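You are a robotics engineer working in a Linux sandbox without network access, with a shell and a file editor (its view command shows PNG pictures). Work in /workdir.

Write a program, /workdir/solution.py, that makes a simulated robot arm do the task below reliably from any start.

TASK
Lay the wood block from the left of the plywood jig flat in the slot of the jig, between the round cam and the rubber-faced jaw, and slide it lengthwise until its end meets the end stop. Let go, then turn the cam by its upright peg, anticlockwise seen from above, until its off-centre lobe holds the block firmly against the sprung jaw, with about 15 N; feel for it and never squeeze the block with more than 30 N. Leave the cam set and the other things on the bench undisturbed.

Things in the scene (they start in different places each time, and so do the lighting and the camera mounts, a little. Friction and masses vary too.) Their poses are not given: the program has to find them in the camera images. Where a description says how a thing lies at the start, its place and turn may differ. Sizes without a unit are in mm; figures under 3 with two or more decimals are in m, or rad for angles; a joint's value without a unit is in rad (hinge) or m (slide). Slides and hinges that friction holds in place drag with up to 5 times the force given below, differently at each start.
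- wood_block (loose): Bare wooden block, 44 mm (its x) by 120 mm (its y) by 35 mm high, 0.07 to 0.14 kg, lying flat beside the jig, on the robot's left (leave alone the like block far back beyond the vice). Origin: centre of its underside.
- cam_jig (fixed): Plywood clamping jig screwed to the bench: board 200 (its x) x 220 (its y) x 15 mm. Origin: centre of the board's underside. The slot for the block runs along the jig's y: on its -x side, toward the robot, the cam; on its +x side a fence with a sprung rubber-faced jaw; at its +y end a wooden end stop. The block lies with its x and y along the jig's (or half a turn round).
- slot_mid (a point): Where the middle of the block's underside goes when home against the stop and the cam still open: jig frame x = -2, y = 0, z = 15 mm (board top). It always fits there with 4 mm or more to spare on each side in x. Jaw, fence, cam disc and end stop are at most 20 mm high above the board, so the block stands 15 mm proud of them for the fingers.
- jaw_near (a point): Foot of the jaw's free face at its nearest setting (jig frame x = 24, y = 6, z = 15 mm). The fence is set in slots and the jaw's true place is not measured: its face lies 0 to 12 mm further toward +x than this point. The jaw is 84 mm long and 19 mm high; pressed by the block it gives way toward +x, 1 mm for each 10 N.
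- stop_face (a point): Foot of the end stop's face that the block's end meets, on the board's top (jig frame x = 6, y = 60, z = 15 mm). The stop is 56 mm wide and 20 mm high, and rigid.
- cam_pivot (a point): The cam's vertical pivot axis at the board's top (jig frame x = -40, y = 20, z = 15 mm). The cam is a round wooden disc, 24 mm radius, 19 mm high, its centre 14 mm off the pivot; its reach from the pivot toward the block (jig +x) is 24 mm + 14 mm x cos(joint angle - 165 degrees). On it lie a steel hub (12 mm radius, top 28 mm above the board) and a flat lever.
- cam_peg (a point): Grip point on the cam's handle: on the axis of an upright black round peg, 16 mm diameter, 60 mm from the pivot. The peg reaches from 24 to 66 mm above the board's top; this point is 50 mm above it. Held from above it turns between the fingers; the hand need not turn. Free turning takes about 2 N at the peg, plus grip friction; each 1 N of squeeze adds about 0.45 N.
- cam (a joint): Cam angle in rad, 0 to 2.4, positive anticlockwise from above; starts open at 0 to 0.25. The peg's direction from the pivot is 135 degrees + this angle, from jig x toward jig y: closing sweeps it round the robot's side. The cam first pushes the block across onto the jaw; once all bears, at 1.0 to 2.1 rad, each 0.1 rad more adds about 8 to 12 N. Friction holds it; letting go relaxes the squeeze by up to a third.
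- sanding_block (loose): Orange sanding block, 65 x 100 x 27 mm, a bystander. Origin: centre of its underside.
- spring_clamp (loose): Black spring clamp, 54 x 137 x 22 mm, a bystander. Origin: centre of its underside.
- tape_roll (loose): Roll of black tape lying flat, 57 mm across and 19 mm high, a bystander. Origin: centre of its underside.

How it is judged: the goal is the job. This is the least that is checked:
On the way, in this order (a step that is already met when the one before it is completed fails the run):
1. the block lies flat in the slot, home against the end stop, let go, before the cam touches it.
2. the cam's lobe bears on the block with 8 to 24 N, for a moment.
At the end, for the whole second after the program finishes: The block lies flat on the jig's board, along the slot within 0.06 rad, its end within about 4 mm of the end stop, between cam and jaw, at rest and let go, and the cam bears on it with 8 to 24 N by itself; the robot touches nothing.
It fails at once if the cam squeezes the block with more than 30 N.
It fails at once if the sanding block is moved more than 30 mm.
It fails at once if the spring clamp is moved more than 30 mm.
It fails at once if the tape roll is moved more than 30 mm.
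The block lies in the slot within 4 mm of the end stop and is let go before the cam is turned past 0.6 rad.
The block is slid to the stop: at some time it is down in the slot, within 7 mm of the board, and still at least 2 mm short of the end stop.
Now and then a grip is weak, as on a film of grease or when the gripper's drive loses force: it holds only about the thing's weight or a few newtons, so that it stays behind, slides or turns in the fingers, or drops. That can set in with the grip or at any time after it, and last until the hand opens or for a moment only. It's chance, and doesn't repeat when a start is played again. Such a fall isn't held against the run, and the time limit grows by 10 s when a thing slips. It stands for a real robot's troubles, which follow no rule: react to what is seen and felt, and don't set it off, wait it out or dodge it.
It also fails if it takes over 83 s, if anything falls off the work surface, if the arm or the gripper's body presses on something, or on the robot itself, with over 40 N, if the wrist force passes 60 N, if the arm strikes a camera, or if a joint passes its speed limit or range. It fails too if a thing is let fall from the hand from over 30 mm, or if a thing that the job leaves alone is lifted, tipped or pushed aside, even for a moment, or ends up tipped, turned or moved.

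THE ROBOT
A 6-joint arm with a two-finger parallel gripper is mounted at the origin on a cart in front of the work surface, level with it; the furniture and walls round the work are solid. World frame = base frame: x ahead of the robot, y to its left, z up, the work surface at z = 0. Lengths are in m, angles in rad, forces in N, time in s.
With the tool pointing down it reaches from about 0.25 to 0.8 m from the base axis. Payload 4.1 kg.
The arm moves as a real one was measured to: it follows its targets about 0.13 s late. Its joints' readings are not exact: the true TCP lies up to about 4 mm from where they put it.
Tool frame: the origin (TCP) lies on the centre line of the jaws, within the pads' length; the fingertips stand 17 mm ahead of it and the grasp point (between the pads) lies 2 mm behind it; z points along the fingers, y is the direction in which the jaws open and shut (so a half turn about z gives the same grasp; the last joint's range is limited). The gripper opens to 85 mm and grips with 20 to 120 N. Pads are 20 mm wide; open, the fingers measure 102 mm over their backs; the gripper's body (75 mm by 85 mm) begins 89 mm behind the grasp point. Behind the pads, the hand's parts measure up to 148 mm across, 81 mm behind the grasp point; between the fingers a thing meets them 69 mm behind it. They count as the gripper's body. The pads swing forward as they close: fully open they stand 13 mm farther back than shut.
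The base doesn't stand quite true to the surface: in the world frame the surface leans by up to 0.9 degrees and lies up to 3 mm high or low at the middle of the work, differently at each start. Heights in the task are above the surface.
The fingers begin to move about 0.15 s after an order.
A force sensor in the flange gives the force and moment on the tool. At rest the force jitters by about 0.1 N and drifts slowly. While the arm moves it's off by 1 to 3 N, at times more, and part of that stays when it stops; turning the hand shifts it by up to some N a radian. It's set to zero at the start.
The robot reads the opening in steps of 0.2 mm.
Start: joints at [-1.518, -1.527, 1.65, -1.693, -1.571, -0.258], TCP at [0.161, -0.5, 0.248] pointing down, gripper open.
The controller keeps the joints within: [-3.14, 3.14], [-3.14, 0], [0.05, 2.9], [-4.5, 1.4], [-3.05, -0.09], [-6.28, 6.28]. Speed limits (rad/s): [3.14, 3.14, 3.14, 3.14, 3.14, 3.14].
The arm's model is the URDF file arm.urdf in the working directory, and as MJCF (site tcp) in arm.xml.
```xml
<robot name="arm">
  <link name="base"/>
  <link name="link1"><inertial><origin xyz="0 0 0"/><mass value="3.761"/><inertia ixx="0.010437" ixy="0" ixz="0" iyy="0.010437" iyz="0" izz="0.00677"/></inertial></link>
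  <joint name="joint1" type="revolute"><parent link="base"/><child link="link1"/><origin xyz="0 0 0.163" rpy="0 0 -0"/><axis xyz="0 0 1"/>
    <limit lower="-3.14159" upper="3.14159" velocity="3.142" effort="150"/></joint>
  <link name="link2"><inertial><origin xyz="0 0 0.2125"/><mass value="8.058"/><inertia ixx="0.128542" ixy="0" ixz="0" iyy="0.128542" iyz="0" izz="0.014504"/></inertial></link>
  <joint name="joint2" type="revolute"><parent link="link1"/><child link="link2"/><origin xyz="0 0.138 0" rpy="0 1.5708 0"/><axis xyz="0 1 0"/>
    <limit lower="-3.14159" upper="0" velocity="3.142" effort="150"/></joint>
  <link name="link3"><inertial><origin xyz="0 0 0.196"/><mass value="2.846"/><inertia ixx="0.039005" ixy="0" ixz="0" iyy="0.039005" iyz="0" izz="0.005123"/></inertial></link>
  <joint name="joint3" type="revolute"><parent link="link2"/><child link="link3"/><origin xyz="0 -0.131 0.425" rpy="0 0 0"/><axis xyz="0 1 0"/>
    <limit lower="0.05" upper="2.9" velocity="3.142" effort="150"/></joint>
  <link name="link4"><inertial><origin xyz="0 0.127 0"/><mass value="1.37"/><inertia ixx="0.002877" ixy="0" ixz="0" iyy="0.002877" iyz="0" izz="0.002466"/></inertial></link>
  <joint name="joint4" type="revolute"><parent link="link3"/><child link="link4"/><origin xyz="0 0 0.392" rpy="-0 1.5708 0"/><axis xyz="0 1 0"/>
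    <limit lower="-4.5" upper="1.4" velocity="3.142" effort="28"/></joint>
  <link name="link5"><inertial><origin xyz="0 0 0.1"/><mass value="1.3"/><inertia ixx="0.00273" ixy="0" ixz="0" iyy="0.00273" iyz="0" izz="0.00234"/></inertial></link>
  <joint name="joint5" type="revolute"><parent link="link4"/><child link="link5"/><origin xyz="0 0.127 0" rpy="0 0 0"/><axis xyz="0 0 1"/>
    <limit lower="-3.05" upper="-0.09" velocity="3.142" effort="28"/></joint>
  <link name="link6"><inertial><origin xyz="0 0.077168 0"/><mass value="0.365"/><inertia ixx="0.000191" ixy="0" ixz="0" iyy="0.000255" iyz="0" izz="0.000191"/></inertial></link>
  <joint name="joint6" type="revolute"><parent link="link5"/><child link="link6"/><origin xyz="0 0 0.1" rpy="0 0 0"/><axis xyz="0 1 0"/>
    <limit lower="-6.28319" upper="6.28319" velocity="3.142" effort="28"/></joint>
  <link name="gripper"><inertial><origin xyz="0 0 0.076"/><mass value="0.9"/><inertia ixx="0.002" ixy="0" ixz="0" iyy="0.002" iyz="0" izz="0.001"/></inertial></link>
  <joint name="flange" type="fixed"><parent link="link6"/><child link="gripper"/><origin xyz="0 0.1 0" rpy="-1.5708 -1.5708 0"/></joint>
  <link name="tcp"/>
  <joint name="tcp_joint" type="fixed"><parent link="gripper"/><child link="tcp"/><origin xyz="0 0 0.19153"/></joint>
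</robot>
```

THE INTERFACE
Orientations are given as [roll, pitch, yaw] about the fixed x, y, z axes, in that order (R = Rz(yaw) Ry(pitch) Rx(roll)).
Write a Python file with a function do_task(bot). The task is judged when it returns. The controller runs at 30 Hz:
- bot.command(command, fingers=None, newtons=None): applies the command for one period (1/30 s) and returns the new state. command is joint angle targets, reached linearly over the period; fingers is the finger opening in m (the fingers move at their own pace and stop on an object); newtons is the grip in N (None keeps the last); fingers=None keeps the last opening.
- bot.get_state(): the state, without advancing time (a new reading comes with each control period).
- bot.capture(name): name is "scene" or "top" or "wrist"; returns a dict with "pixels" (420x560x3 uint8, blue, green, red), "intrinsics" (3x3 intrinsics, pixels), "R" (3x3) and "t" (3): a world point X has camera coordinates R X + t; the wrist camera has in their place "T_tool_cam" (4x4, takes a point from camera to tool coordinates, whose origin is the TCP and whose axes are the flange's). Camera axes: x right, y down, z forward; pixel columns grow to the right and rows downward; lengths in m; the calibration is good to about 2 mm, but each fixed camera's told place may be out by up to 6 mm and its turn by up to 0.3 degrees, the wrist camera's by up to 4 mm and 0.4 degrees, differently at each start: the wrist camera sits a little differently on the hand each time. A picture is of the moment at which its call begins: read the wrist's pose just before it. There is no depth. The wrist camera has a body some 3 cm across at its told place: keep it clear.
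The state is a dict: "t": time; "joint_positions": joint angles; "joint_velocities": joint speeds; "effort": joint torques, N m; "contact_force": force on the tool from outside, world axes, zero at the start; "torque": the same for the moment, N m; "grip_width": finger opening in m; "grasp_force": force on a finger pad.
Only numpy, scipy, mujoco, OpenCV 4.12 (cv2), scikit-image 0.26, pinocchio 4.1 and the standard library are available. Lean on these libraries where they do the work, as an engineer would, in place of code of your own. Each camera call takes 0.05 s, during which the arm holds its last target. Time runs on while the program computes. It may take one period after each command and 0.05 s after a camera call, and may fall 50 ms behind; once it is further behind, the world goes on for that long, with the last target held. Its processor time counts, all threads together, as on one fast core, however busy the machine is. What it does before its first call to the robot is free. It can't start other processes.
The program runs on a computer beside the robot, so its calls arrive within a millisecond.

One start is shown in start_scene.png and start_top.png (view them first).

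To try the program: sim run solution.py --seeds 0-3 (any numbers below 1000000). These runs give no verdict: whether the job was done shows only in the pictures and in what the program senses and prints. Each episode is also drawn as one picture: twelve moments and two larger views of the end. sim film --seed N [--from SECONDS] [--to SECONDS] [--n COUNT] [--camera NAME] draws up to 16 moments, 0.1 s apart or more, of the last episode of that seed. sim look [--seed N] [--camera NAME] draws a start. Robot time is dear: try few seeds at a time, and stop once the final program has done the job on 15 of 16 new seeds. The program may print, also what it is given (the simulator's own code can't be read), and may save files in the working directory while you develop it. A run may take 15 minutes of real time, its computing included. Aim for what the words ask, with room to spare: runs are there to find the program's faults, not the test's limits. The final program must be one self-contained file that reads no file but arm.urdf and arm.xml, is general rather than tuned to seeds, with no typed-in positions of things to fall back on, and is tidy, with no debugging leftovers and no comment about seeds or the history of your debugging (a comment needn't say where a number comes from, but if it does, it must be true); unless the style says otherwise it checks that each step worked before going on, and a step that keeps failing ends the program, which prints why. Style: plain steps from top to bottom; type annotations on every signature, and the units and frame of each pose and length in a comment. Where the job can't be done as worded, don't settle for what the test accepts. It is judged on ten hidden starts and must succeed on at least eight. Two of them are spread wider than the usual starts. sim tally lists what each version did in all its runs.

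```bash
cd /workdir; ls -la; cat arm.xml; sim --help; nproc
```

View /workdir/start_scene.png

View /workdir/start_top.png

```text
total 768
drwxr-xr-x  3 agent agent   4096 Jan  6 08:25 .
drwxr-xr-x 23 root  root    4096 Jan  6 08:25 ..
-rw-r--r--  1 agent agent   2854 Jan  1  1970 arm.urdf
-rw-r--r--  1 agent agent   1909 Jan  1  1970 arm.xml
drwxr-xr-x  2 agent agent   4096 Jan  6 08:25 pics
-rw-r--r--  1 agent agent 394758 Jan  1  1970 start_scene.png
-rw-r--r--  1 agent agent 366649 Jan  1  1970 start_top.png
<mujoco model="arm">
  <compiler angle="radian" eulerseq="XYZ"/>
  <worldbody>
    <body name="link1" pos="0 0 0.163" euler="0 0 -0">
      <joint name="joint1" axis="0 0 1" range="-3.14159 3.14159" armature="2.92"/>
      <inertial pos="0 0 0" mass="3.761" fullinertia="0.010437 0.010437 0.00677 0 0 0"/>
      <body name="link2" pos="0 0.138 0" euler="0 1.5708 0">
        <joint name="joint2" axis="0 1 0" range="-3.14159 0" armature="2.92"/>
        <inertial pos="0 0 0.2125" mass="8.058" fullinertia="0.128542 0.128542 0.014504 0 0 0"/>
        <body name="link3" pos="0 -0.131 0.425" euler="0 0 0">
          <joint name="joint3" axis="0 1 0" range="0.05 2.9" armature="2.59"/>
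          <inertial pos="0 0 0.196" mass="2.846" fullinertia="0.039005 0.039005 0.005123 0 0 0"/>
          <body name="link4" pos="0 0 0.392" euler="-0 1.5708 0">
            <joint name="joint4" axis="0 1 0" range="-4.5 1.4" armature="0.303"/>
            <inertial pos="0 0.127 0" mass="1.37" fullinertia="0.002877 0.002877 0.002466 0 0 0"/>
            <body name="link5" pos="0 0.127 0" euler="0 0 0">
              <joint name="joint5" axis="0 0 1" range="-3.05 -0.09" armature="0.298"/>
              <inertial pos="0 0 0.1" mass="1.3" fullinertia="0.00273 0.00273 0.00234 0 0 0"/>
              <body name="link6" pos="0 0 0.1" euler="0 0 0">
                <joint name="joint6" axis="0 1 0" range="-6.28319 6.28319" armature="0.292"/>
                <inertial pos="0 0.077168 0" mass="0.365" fullinertia="0.000191 0.000255 0.000191 0 0 0"/>
                <body name="gripper" pos="0 0.1 0" euler="-1.5708 -1.5708 0">
                  <inertial pos="0 0 0.076" mass="0.9" diaginertia="0.002 0.002 0.001"/>
                  <site name="tcp" pos="0 0 0.19153"/>
                </body>
              </body>
            </body>
          </body>
        </body>
      </body>
    </body>
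  </worldbody>
</mujoco>usage: sim [-h] {run,look,film,tally} ...

positional arguments:
  {run,look,film,tally}

options:
  -h, --help            show this help message and exit
4
```

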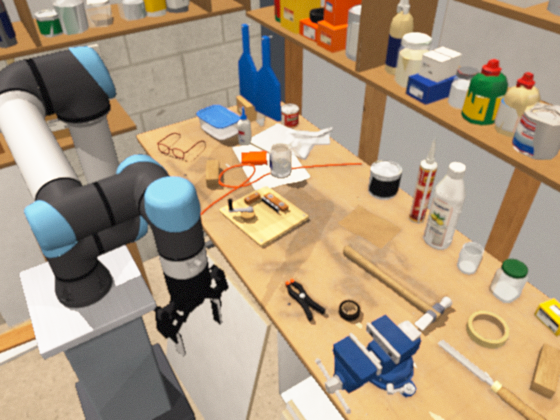

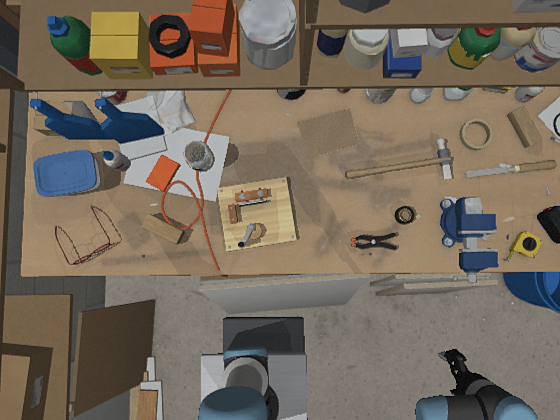

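```bash
cd /workdir; for c in run look film tally; do sim $c --help; done; ls pics; for s in 0 1 2 3 4 5; do sim look --seed $s --camera top; done; sim look --seed 0 --camera wrist; ls pics; python3 -c "import cv2,scipy;print(cv2.__version__, scipy.__version__)"
```

```text
usage: sim run [-h] [--seeds SEEDS] [--film] program

positional arguments:
  program

options:
  -h, --help     show this help message and exit
  --seeds SEEDS
  --film
usage: sim look [-h] [--seed SEED] [--camera CAMERA]

options:
  -h, --help       show this help message and exit
  --seed SEED
  --camera CAMERA
usage: sim film [-h] [--seed SEED] [--from START] [--to STOP] [--n N]
                [--camera CAMERA]

options:
  -h, --help       show this help message and exit
  --seed SEED
  --from START
  --to STOP
  --n N
  --camera CAMERA
usage: sim tally [-h] [program]

positional arguments:
  program

options:
  -h, --help  show this help message and exit
picture: /workdir/pics/look_1.png
picture: /workdir/pics/look_2.png
picture: /workdir/pics/look_3.png
picture: /workdir/pics/look_4.png
picture: /workdir/pics/look_5.png
picture: /workdir/pics/look_6.png
picture: /workdir/pics/look_7.png
look_1.png
look_2.png
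look_3.png
look_4.png
look_5.png
look_6.png
look_7.png
4.12.0 1.16.1
```

```bash
cd /workdir; python3 -c "
import cv2,numpy as np
ims=[cv2.imread(f'pics/look_{i}.png') for i in range(1,8)]
print([i.shape for i in ims])
c=[cv2.resize(i[90:300,70:350],None,fx=2.2,fy=2.2,interpolation=cv2.INTER_CUBIC) for i in ims[:6]]
cv2.imwrite('m.png',np.vstack([np.hstack(c[:3]),np.hstack(c[3:])]))"
```

View /workdir/m.png

View /workdir/pics/look_7.png

```text
[(420, 560, 3), (420, 560, 3), (420, 560, 3), (420, 560, 3), (420, 560, 3), (420, 560, 3), (420, 560, 3)]
```

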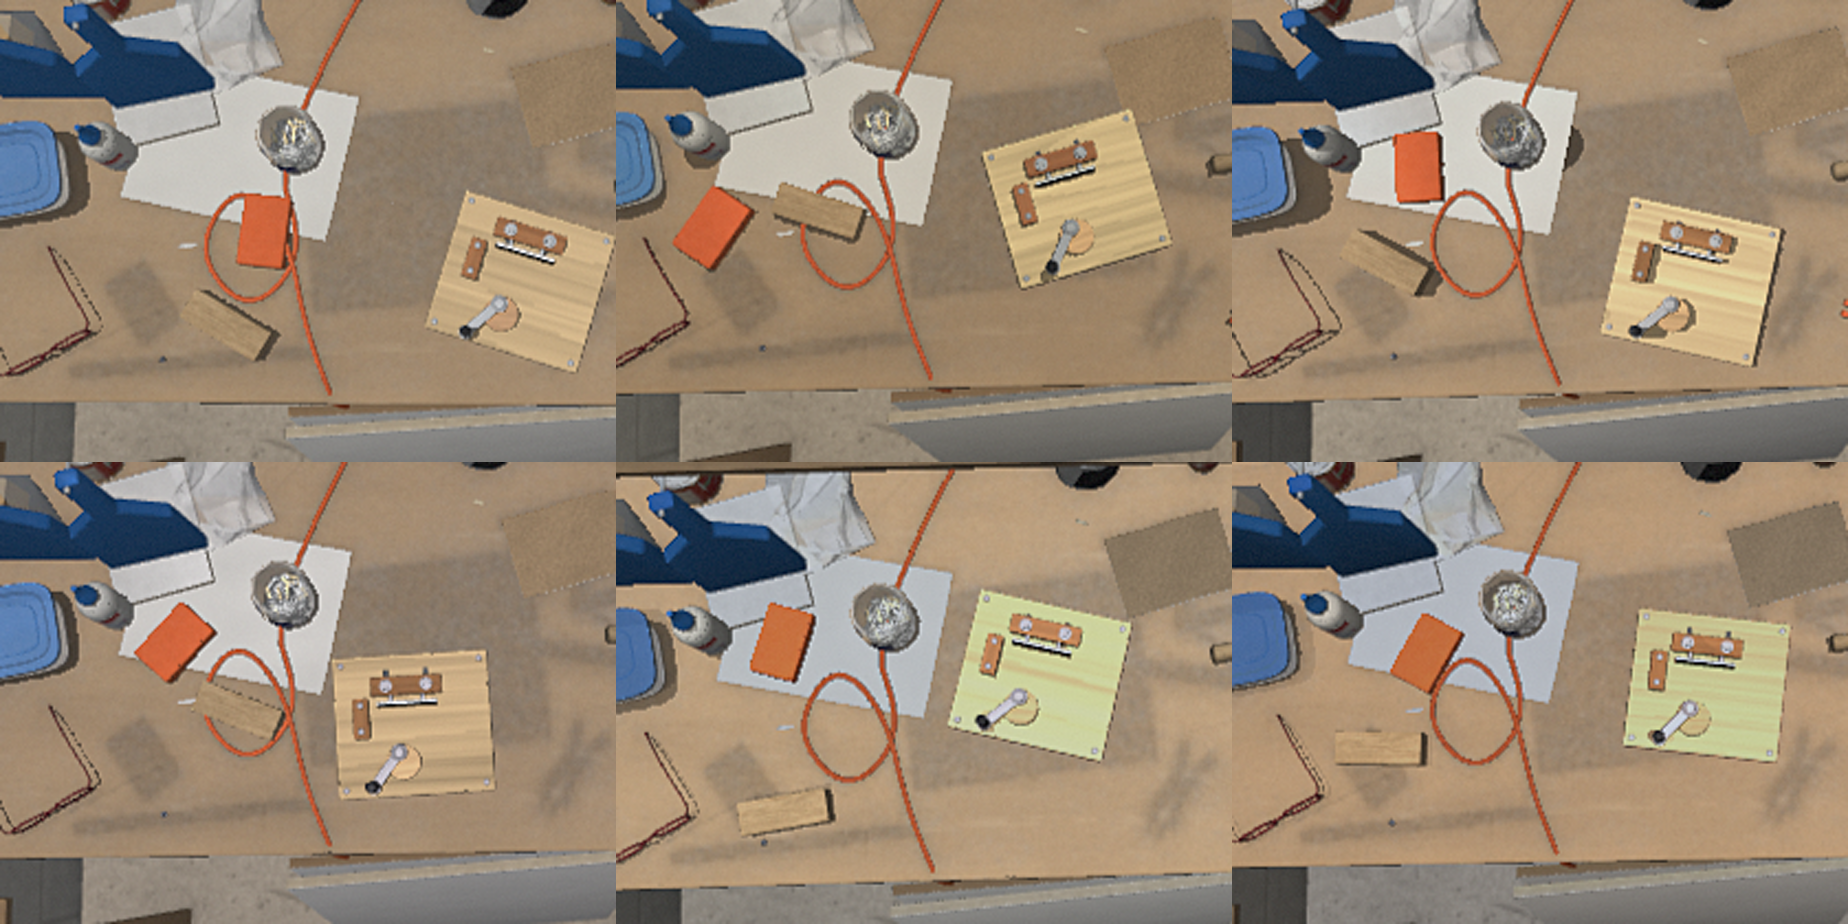

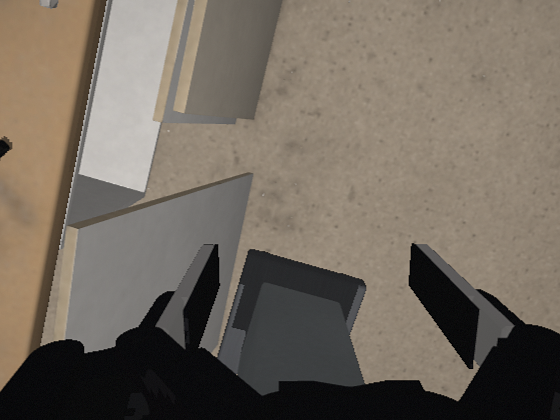

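```bash
cd /workdir; mkdir -p dev data; cat > dev/p0.py <<'E'
import numpy as np, pickle, os
np.set_printoptions(precision=4,suppress=True)
def do_task(bot):
    print(bot.get_state(), os.getcwd())
    for n in ("scene","top","wrist"):
        c=bot.capture(n); print(n,{k:v for k,v in c.items() if k!='pixels'})
E
sim run dev/p0.py --seeds 0; python3 -c "
import mujoco,numpy as np
m=mujoco.MjModel.from_xml_path('arm.xml');d=mujoco.MjData(m);d.qpos[:]=[-1.518, -1.527, 1.65, -1.693, -1.571, -0.258];mujoco.mj_forward(m,d);print(d.site_xpos,d.site_xmat.reshape(3,3))"
```

```text
seed 0: ran (1.45 s)
  peaks (forces smoothed over 0.04 s; joint_speed as a share of its limit): {'wrist_N': 0.02, 'joint_speed': 0.0}
  printed:
    {'t': 0.0, 'joint_positions': array([-1.5181, -1.5271,  1.6496, -1.6932, -1.5708, -0.2581]), 'joint_velocities': array([ 0.0011, -0.0009, -0.0027, -0.0006, -0.0023, -0.0001]), 'effort': array([ -0.1066, -24.3269, -23.0033,  -2.5637,  -0.0076,   0.012 ]), 'contact_force': array([0., 0., 0.]), 'torque': array([-0.    , -0.0004,  0.0002]), 'grasp_force': 0.0, 'grip_width': 0.08537399999999999} /workdir
    scene {'intrinsics': array([[467.748 ,   0.    , 276.4501],
           [  0.    , 467.748 , 209.396 ],
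           [  0.    ,   0.    ,   1.    ]]), 'R': array([[ 0.851 , -0.5242, -0.0304],
           [-0.3587, -0.5382, -0.7627],
           [ 0.3835,  0.66  , -0.6461]]), 't': array([-0.5313,  0.1942,  1.3201])}
    top {'intrinsics': array([[448.814 ,   0.    , 282.3385],
           [  0.    , 448.814 , 209.2189],
           [  0.    ,   0.    ,   1.    ]]), 'R': array([[ 0.0027, -1.    , -0.0066],
           [-0.9954, -0.002 , -0.0953],
           [ 0.0953,  0.0068, -0.9954]]), 't': array([-0.0852,  0.5882,  1.3351])}
    wrist {'intrinsics': array([[412.9455,   0.    , 282.9525],
           [  0.    , 412.9455, 201.5936],
           [  0.    ,   0.    ,   1.    ]]), 'T_tool_cam': array([[ 0.0004, -0.9748, -0.2229,  0.067 ],
           [ 1.    ,  0.0004,  0.0004, -0.0121],
           [-0.0003, -0.2229,  0.9748, -0.1714],
           [ 0.    ,  0.    ,  0.    ,  1.    ]])}
1 run
[[ 0.16053042 -0.49963789  0.24788619]] [[ 3.05820382e-01 -9.52089193e-01 -2.49297902e-04]
 [-9.52088865e-01 -3.05820483e-01  7.90681719e-04]
 [-8.29039924e-04 -4.45282840e-06 -9.99999656e-01]]
```

```bash
cd /workdir; for s in $(seq 6 29); do sim look --seed $s --camera top >/dev/null; done; ls pics; python3 -c "
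import cv2,numpy as np
ims=[cv2.imread(f'pics/look_{i}.png') for i in range(8,32)]
c=[cv2.resize(i[110:290,80:360],None,fx=1.6,fy=1.6,interpolation=cv2.INTER_CUBIC) for i in ims]
cv2.imwrite('m.png',np.vstack([np.hstack(c[i:i+4]) for i in range(0,24,4)]))"
```

View /workdir/m.png

```text
look_1.png
look_10.png
look_11.png
look_12.png
look_13.png
look_14.png
look_15.png
look_16.png
look_17.png
look_18.png
look_19.png
look_2.png
look_20.png
look_21.png
look_22.png
look_23.png
look_24.png
look_25.png
look_26.png
look_27.png
look_28.png
look_29.png
look_3.png
look_30.png
look_31.png
look_4.png
look_5.png
look_6.png
look_7.png
look_8.png
look_9.png
```

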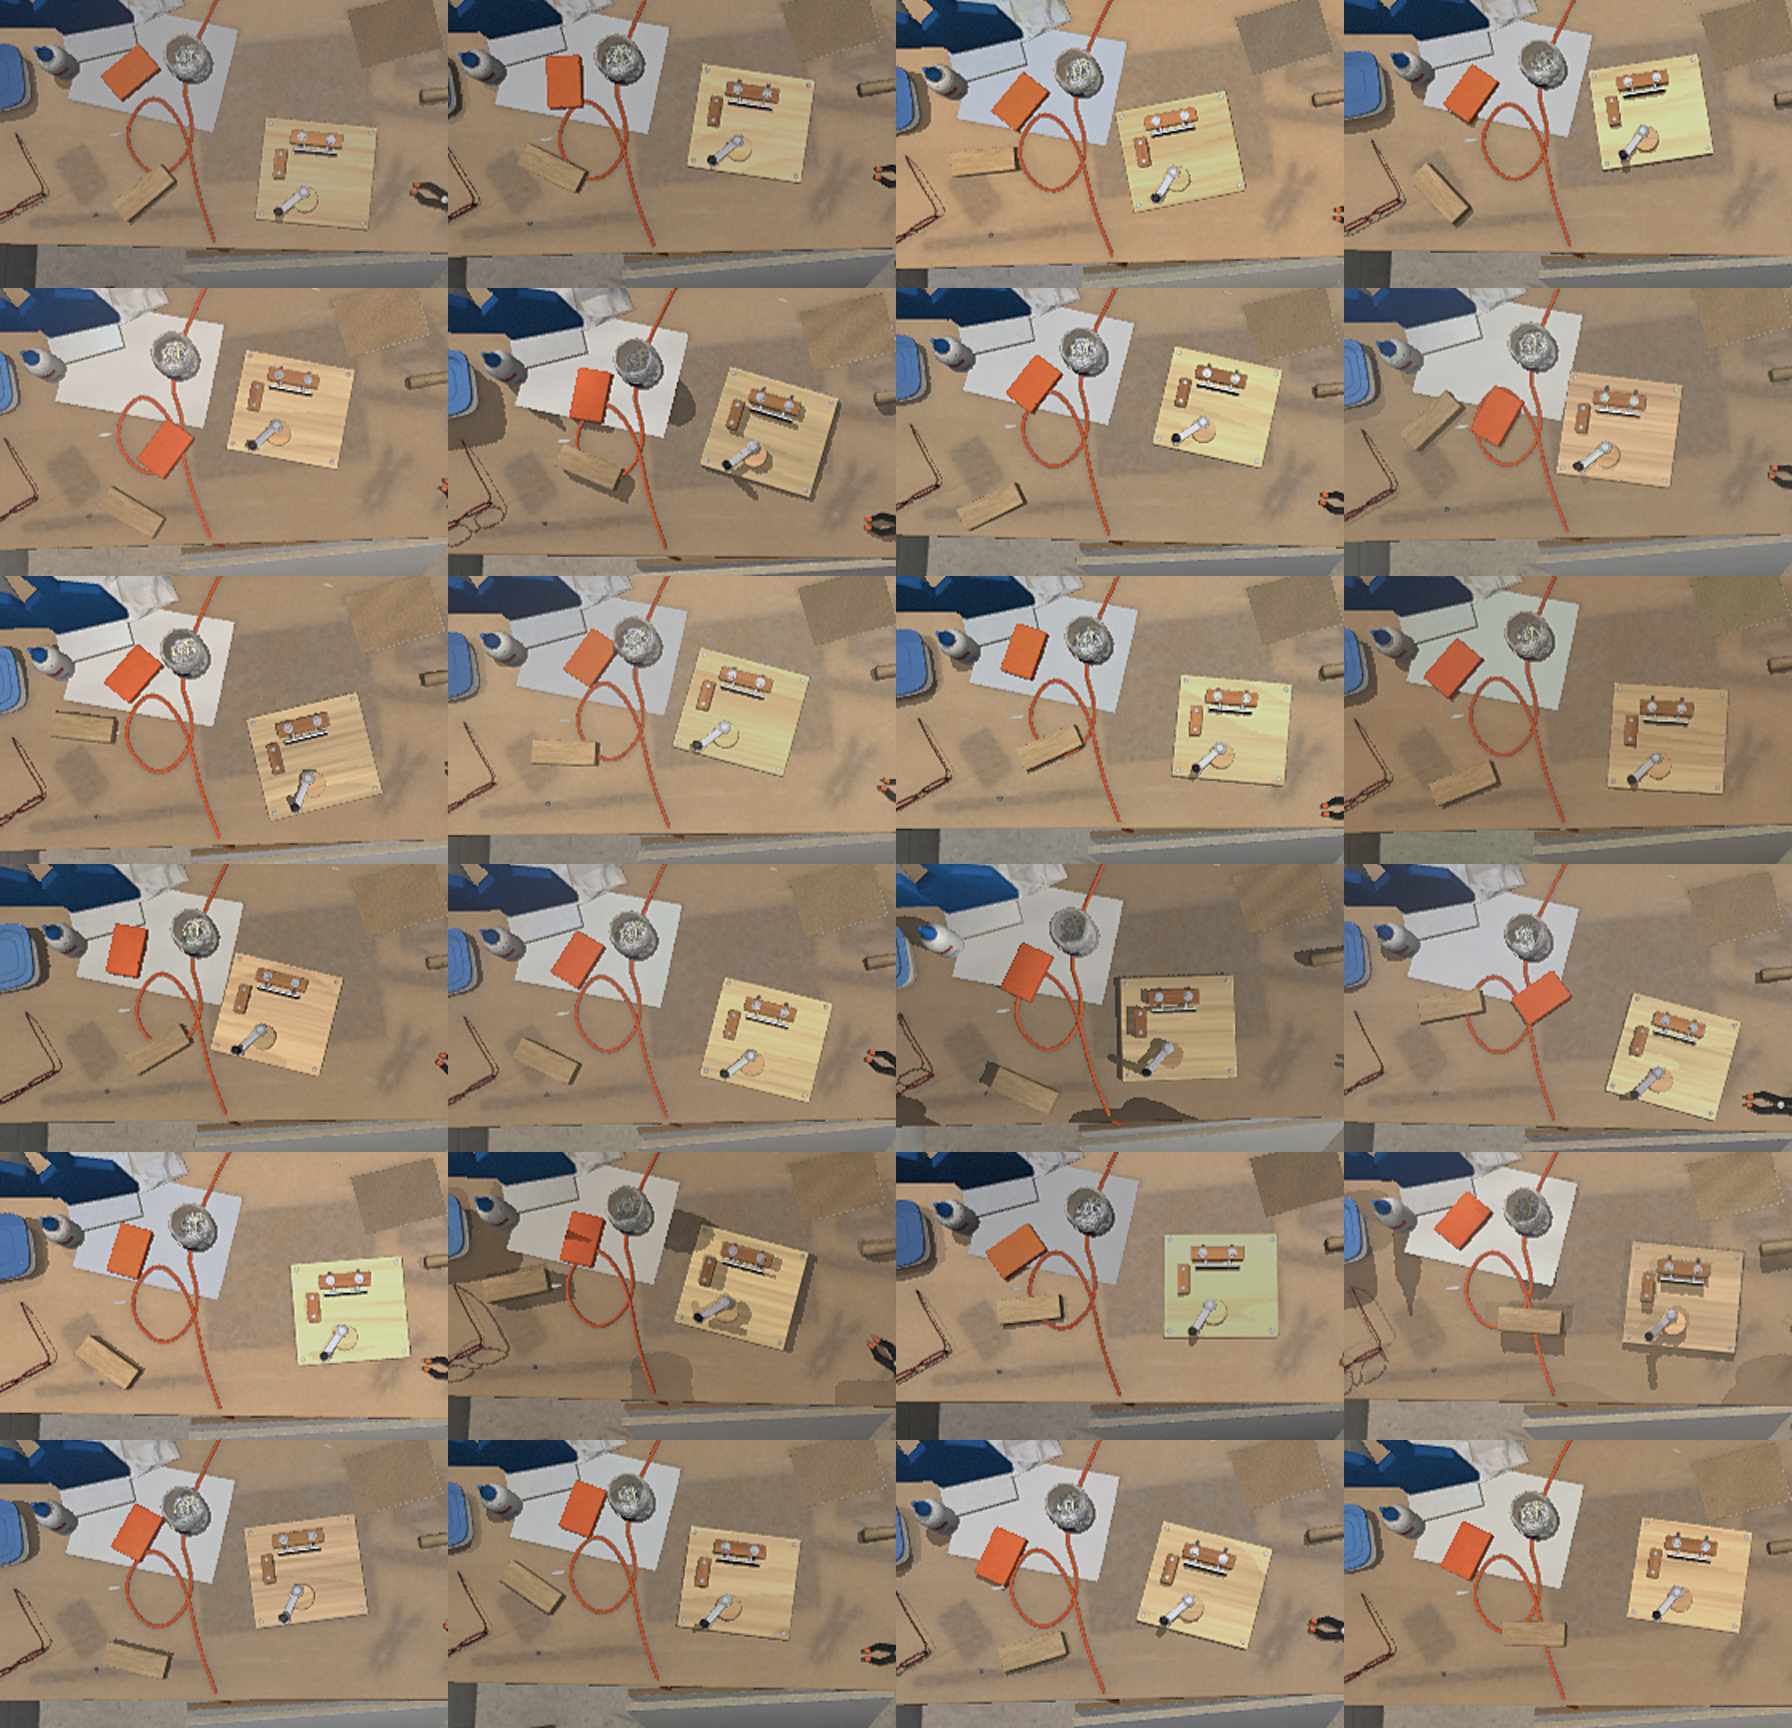

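```bash
cd /workdir; cat > dev/base.py <<'E'
import numpy as np, cv2, mujoco, pickle, time
from scipy.spatial.transform import Rotation as Rot
np.set_printoptions(precision=4,suppress=True,linewidth=150)
cv2.setNumThreads(1)
M=mujoco.MjModel.from_xml_path('arm.xml');D=mujoco.MjData(M)
def fk(q):
    D.qpos[:]=q;mujoco.mj_kinematics(M,D);T=np.eye(4);T[:3,:3]=D.site_xmat[0].reshape(3,3);T[:3,3]=D.site_xpos[0];return T
def ik(p,yaw,q):
    R=Rot.from_euler('xyz',[np.pi,0,yaw]).as_matrix();q=q.copy();J=np.zeros((6,6))
    for _ in range(30):
        T=fk(q);e=np.r_[p-T[:3,3],Rot.from_matrix(R@T[:3,:3].T).as_rotvec()]
        if np.abs(e).max()<1e-6:break
        mujoco.mj_comPos(M,D);mujoco.mj_jacSite(M,D,J[:3],J[3:],0);dq=np.linalg.solve(J,e);q+=dq/max(1,np.abs(dq).max()/.3)
    return q
def rectify(c,z,x0,x1,y0,y1,res):
    A=np.array([[res,0,x0],[0,res,y0],[0,0,z],[0,0,1]])
    H=c['intrinsics']@np.c_[c['R'],c['t']]@A
    return cv2.warpPerspective(c['pixels'],H,(int((x1-x0)/res),int((y1-y0)/res)),flags=cv2.INTER_LINEAR|cv2.WARP_INVERSE_MAP)
def rects(c,z,box,size,yaws,res):
    im=cv2.cvtColor(rectify(c,z,*box,res).astype(np.float32)/255,cv2.COLOR_BGR2Lab)*np.float32([1,2,2])
    im=cv2.GaussianBlur(im,(0,0),.7)
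    gx,gy=cv2.Sobel(im,-1,1,0)/8,cv2.Sobel(im,-1,0,1)/8
    xx,yy,xy=(gx*gx).sum(2),(gy*gy).sum(2),(gx*gy).sum(2);n=xx+yy+1.
    C,S=(xx-yy)/n,2*xy/n
    h,w=C.shape;out=[]
    a,b=[int(round(s/res/2)) for s in size]
    for t in yaws:
        W=cv2.getRotationMatrix2D((w/2,h/2),np.degrees(t),1)
        e=cv2.warpAffine((C*np.cos(2*t)+S*np.sin(2*t)).astype(np.float32),W,(w,h))
        ex=cv2.blur(np.maximum(e,0)**2,(1,2*b-1));ey=cv2.blur(np.maximum(-e,0)**2,(2*a-1,1))
        s=((np.roll(ex,a,1)+.05)*(np.roll(ex,-a,1)+.05)*(np.roll(ey,b,0)+.05)*(np.roll(ey,-b,0)+.05))**.25
        _,v,_,l=cv2.minMaxLoc(s);p=cv2.invertAffineTransform(W)@[*l,1]
        out.append((v,box[0]+p[0]*res,box[2]+p[1]*res,t))
    return sorted(out)[::-1]
E
cat > dev/t1.py <<'E'
exec(open('dev/base.py').read())
c={'intrinsics':np.array([[448.814,0,282.3385],[0,448.814,209.2189],[0,0,1]]),'R':np.array([[ 0.0027,-1,-0.0066],[-0.9954,-0.002,-0.0953],[0.0953,0.0068,-0.9954]]),'t':np.array([-0.0852,0.5882,1.3351])}
o=[]
for i in [*range(1,7),*range(8,32)]:
    c['pixels']=cv2.imread(f'pics/look_{i}.png');t=time.time()
    j=rects(c,.015,(.3,.9,-.3,.35),(.2,.22),np.arange(-.7,.7,.025),.0025)
    b=rects(c,.035,(.3,.85,j[0][2]+.08,.65),(.044,.12),np.arange(-1.57,1.57,.05),.002)
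    sec=[k for k in b if np.hypot(k[1]-b[0][1],k[2]-b[0][2])>.03][0]
    print(i,np.array(j[0]),np.array(b[0]),np.array(sec),time.time()-t)
E
python3 dev/t1.py
```

```text
1 [ 0.8705  0.5655 -0.1553 -0.3   ] [ 0.7833  0.5022  0.25   -0.52  ] [ 0.5597  0.653   0.1678 -0.17  ] 0.2448577880859375
2 [ 0.9231  0.6821 -0.0725  0.3   ] [ 0.8102  0.6611  0.2862 -0.32  ] [0.4664 0.8087 0.3652 0.33  ] 0.15016508102416992
3 [ 0.8182  0.5657 -0.0701 -0.2   ] [ 0.796   0.5894  0.3518 -0.47  ] [0.4888 0.7902 0.3466 0.33  ] 0.14618563652038574
4 [ 0.8442  0.5922 -0.0057  0.075 ] [ 0.5745  0.6062  0.2345 -0.37  ] [0.5351 0.7969 0.3388 0.28  ] 0.13575172424316406
5 [ 0.9132  0.6613 -0.0223 -0.225 ] [0.8655 0.4692 0.3263 0.18  ] [0.4579 0.6908 0.3304 1.33  ] 0.17496752738952637
6 [ 0.6653  0.6461 -0.0927 -0.1   ] [ 0.7891  0.5548  0.3577 -0.02  ] [0.4563 0.7835 0.3422 0.33  ] 0.187422513961792
8 [ 0.6387  0.5605 -0.069  -0.1   ] [0.7479 0.5243 0.2591 0.73  ] [ 0.4235  0.6381  0.2243 -0.27  ] 0.17777371406555176
9 [ 0.923   0.6608 -0.0423 -0.15  ] [ 0.7418  0.5708  0.3368 -0.42  ] [0.472  0.7379 0.5889 1.48  ] 0.15816879272460938
10 [ 0.6519  0.6082 -0.0039  0.2   ] [0.7157 0.5837 0.3652 0.13  ] [0.5523 0.6519 0.122  0.33  ] 0.17998838424682617
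11 [ 0.792   0.6842 -0.0482  0.15  ] [ 0.8461  0.5229  0.3482 -0.82  ] [ 0.4666  0.3911  0.4955 -0.02  ] 0.1746973991394043
12 [ 0.7977  0.6635 -0.0192 -0.175 ] [ 0.8143  0.4642  0.28   -0.52  ] [0.4621 0.7877 0.3663 0.33  ] 0.18441367149353027
13 [ 0.9578  0.6209 -0.077  -0.275 ] [ 0.7087  0.5498  0.2639 -0.37  ] [0.4978 0.678  0.2554 1.48  ] 0.19190216064453125
14 [ 0.782  0.669 -0.078 -0.225] [0.7402 0.4751 0.3485 0.43  ] [0.4928 0.8048 0.3401 0.28  ] 0.20046138763427734
15 [ 0.9393  0.6262  0.0116 -0.125 ] [0.7376 0.64   0.3689 0.78  ] [ 0.5228  0.2958  0.5594 -1.57  ] 0.17588114738464355
16 [ 0.7623  0.5504 -0.065   0.25  ] [ 0.8127  0.6017  0.3781 -0.12  ] [0.4459 0.7684 0.3506 0.33  ] 0.20302820205688477
17 [ 0.8835  0.6371 -0.0231 -0.25  ] [ 0.8815  0.5552  0.3113 -0.02  ] [0.5287 0.5933 0.2685 1.43  ] 0.19410204887390137
18 [ 0.7837  0.5978 -0.1052 -0.075 ] [0.6888 0.565  0.2401 0.43  ] [ 0.4354  0.6279  0.2124 -0.17  ] 0.21195197105407715
19 [ 0.8935  0.5847 -0.0819 -0.05  ] [0.8029 0.4976 0.304  0.38  ] [ 0.4363  0.632   0.2253 -0.22  ] 0.2075519561767578
20 [ 0.7424  0.6097  0.01   -0.225 ] [0.6333 0.5384 0.2327 0.53  ] [ 0.49    0.6155  0.2072 -0.22  ] 0.19598722457885742
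21 [ 0.7461  0.5598 -0.0731 -0.25  ] [ 0.8701  0.5156  0.3446 -0.42  ] [0.4686 0.7792 0.3457 0.43  ] 0.20953917503356934
22 [ 0.9275  0.5807 -0.003   0.025 ] [ 0.8562  0.4594  0.2832 -0.42  ] [0.4685 0.79   0.3645 0.28  ] 0.1901865005493164
23 [ 0.7538  0.5283 -0.0924 -0.275 ] [0.6089 0.623  0.3284 0.18  ] [ 0.4363  0.614   0.2264 -1.02  ] 0.20141959190368652
24 [ 0.777   0.5916 -0.1311  0.075 ] [ 0.8544  0.4905  0.3246 -0.57  ] [0.5497 0.7811 0.3312 0.28  ] 0.2134253978729248
25 [ 0.8465  0.6383 -0.0247 -0.275 ] [0.829  0.6375 0.4053 0.18  ] [ 0.4969  0.7463  0.2478 -0.27  ] 0.19324445724487305
26 [ 0.9665  0.64   -0.085   0.    ] [0.7881 0.5915 0.2808 0.13  ] [ 0.4968  0.6354  0.213  -0.12  ] 0.2061753273010254
27 [ 0.7329  0.6162 -0.1148 -0.1   ] [ 0.8311  0.571   0.1791 -0.07  ] [0.5177 0.5307 0.1712 0.08  ] 0.21517634391784668
28 [ 0.7729  0.6467 -0.0472  0.125 ] [ 0.8424  0.4724  0.2715 -0.22  ] [0.4941 0.707  0.2831 1.18  ] 0.20695781707763672
29 [ 0.6652  0.6208 -0.0198 -0.1   ] [ 0.7964  0.6109  0.3753 -0.62  ] [0.4331 0.3194 0.5914 1.48  ] 0.21176981925964355
30 [ 0.9392  0.6193 -0.0521 -0.25  ] [0.8215 0.4898 0.2696 0.28  ] [ 0.4537  0.6578  0.2444 -0.27  ] 0.2092435359954834
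31 [ 0.8588  0.6382 -0.1249 -0.15  ] [ 0.6296  0.5233  0.1701 -0.02  ] [0.4886 0.7778 0.3386 0.28  ] 0.23143458366394043
```

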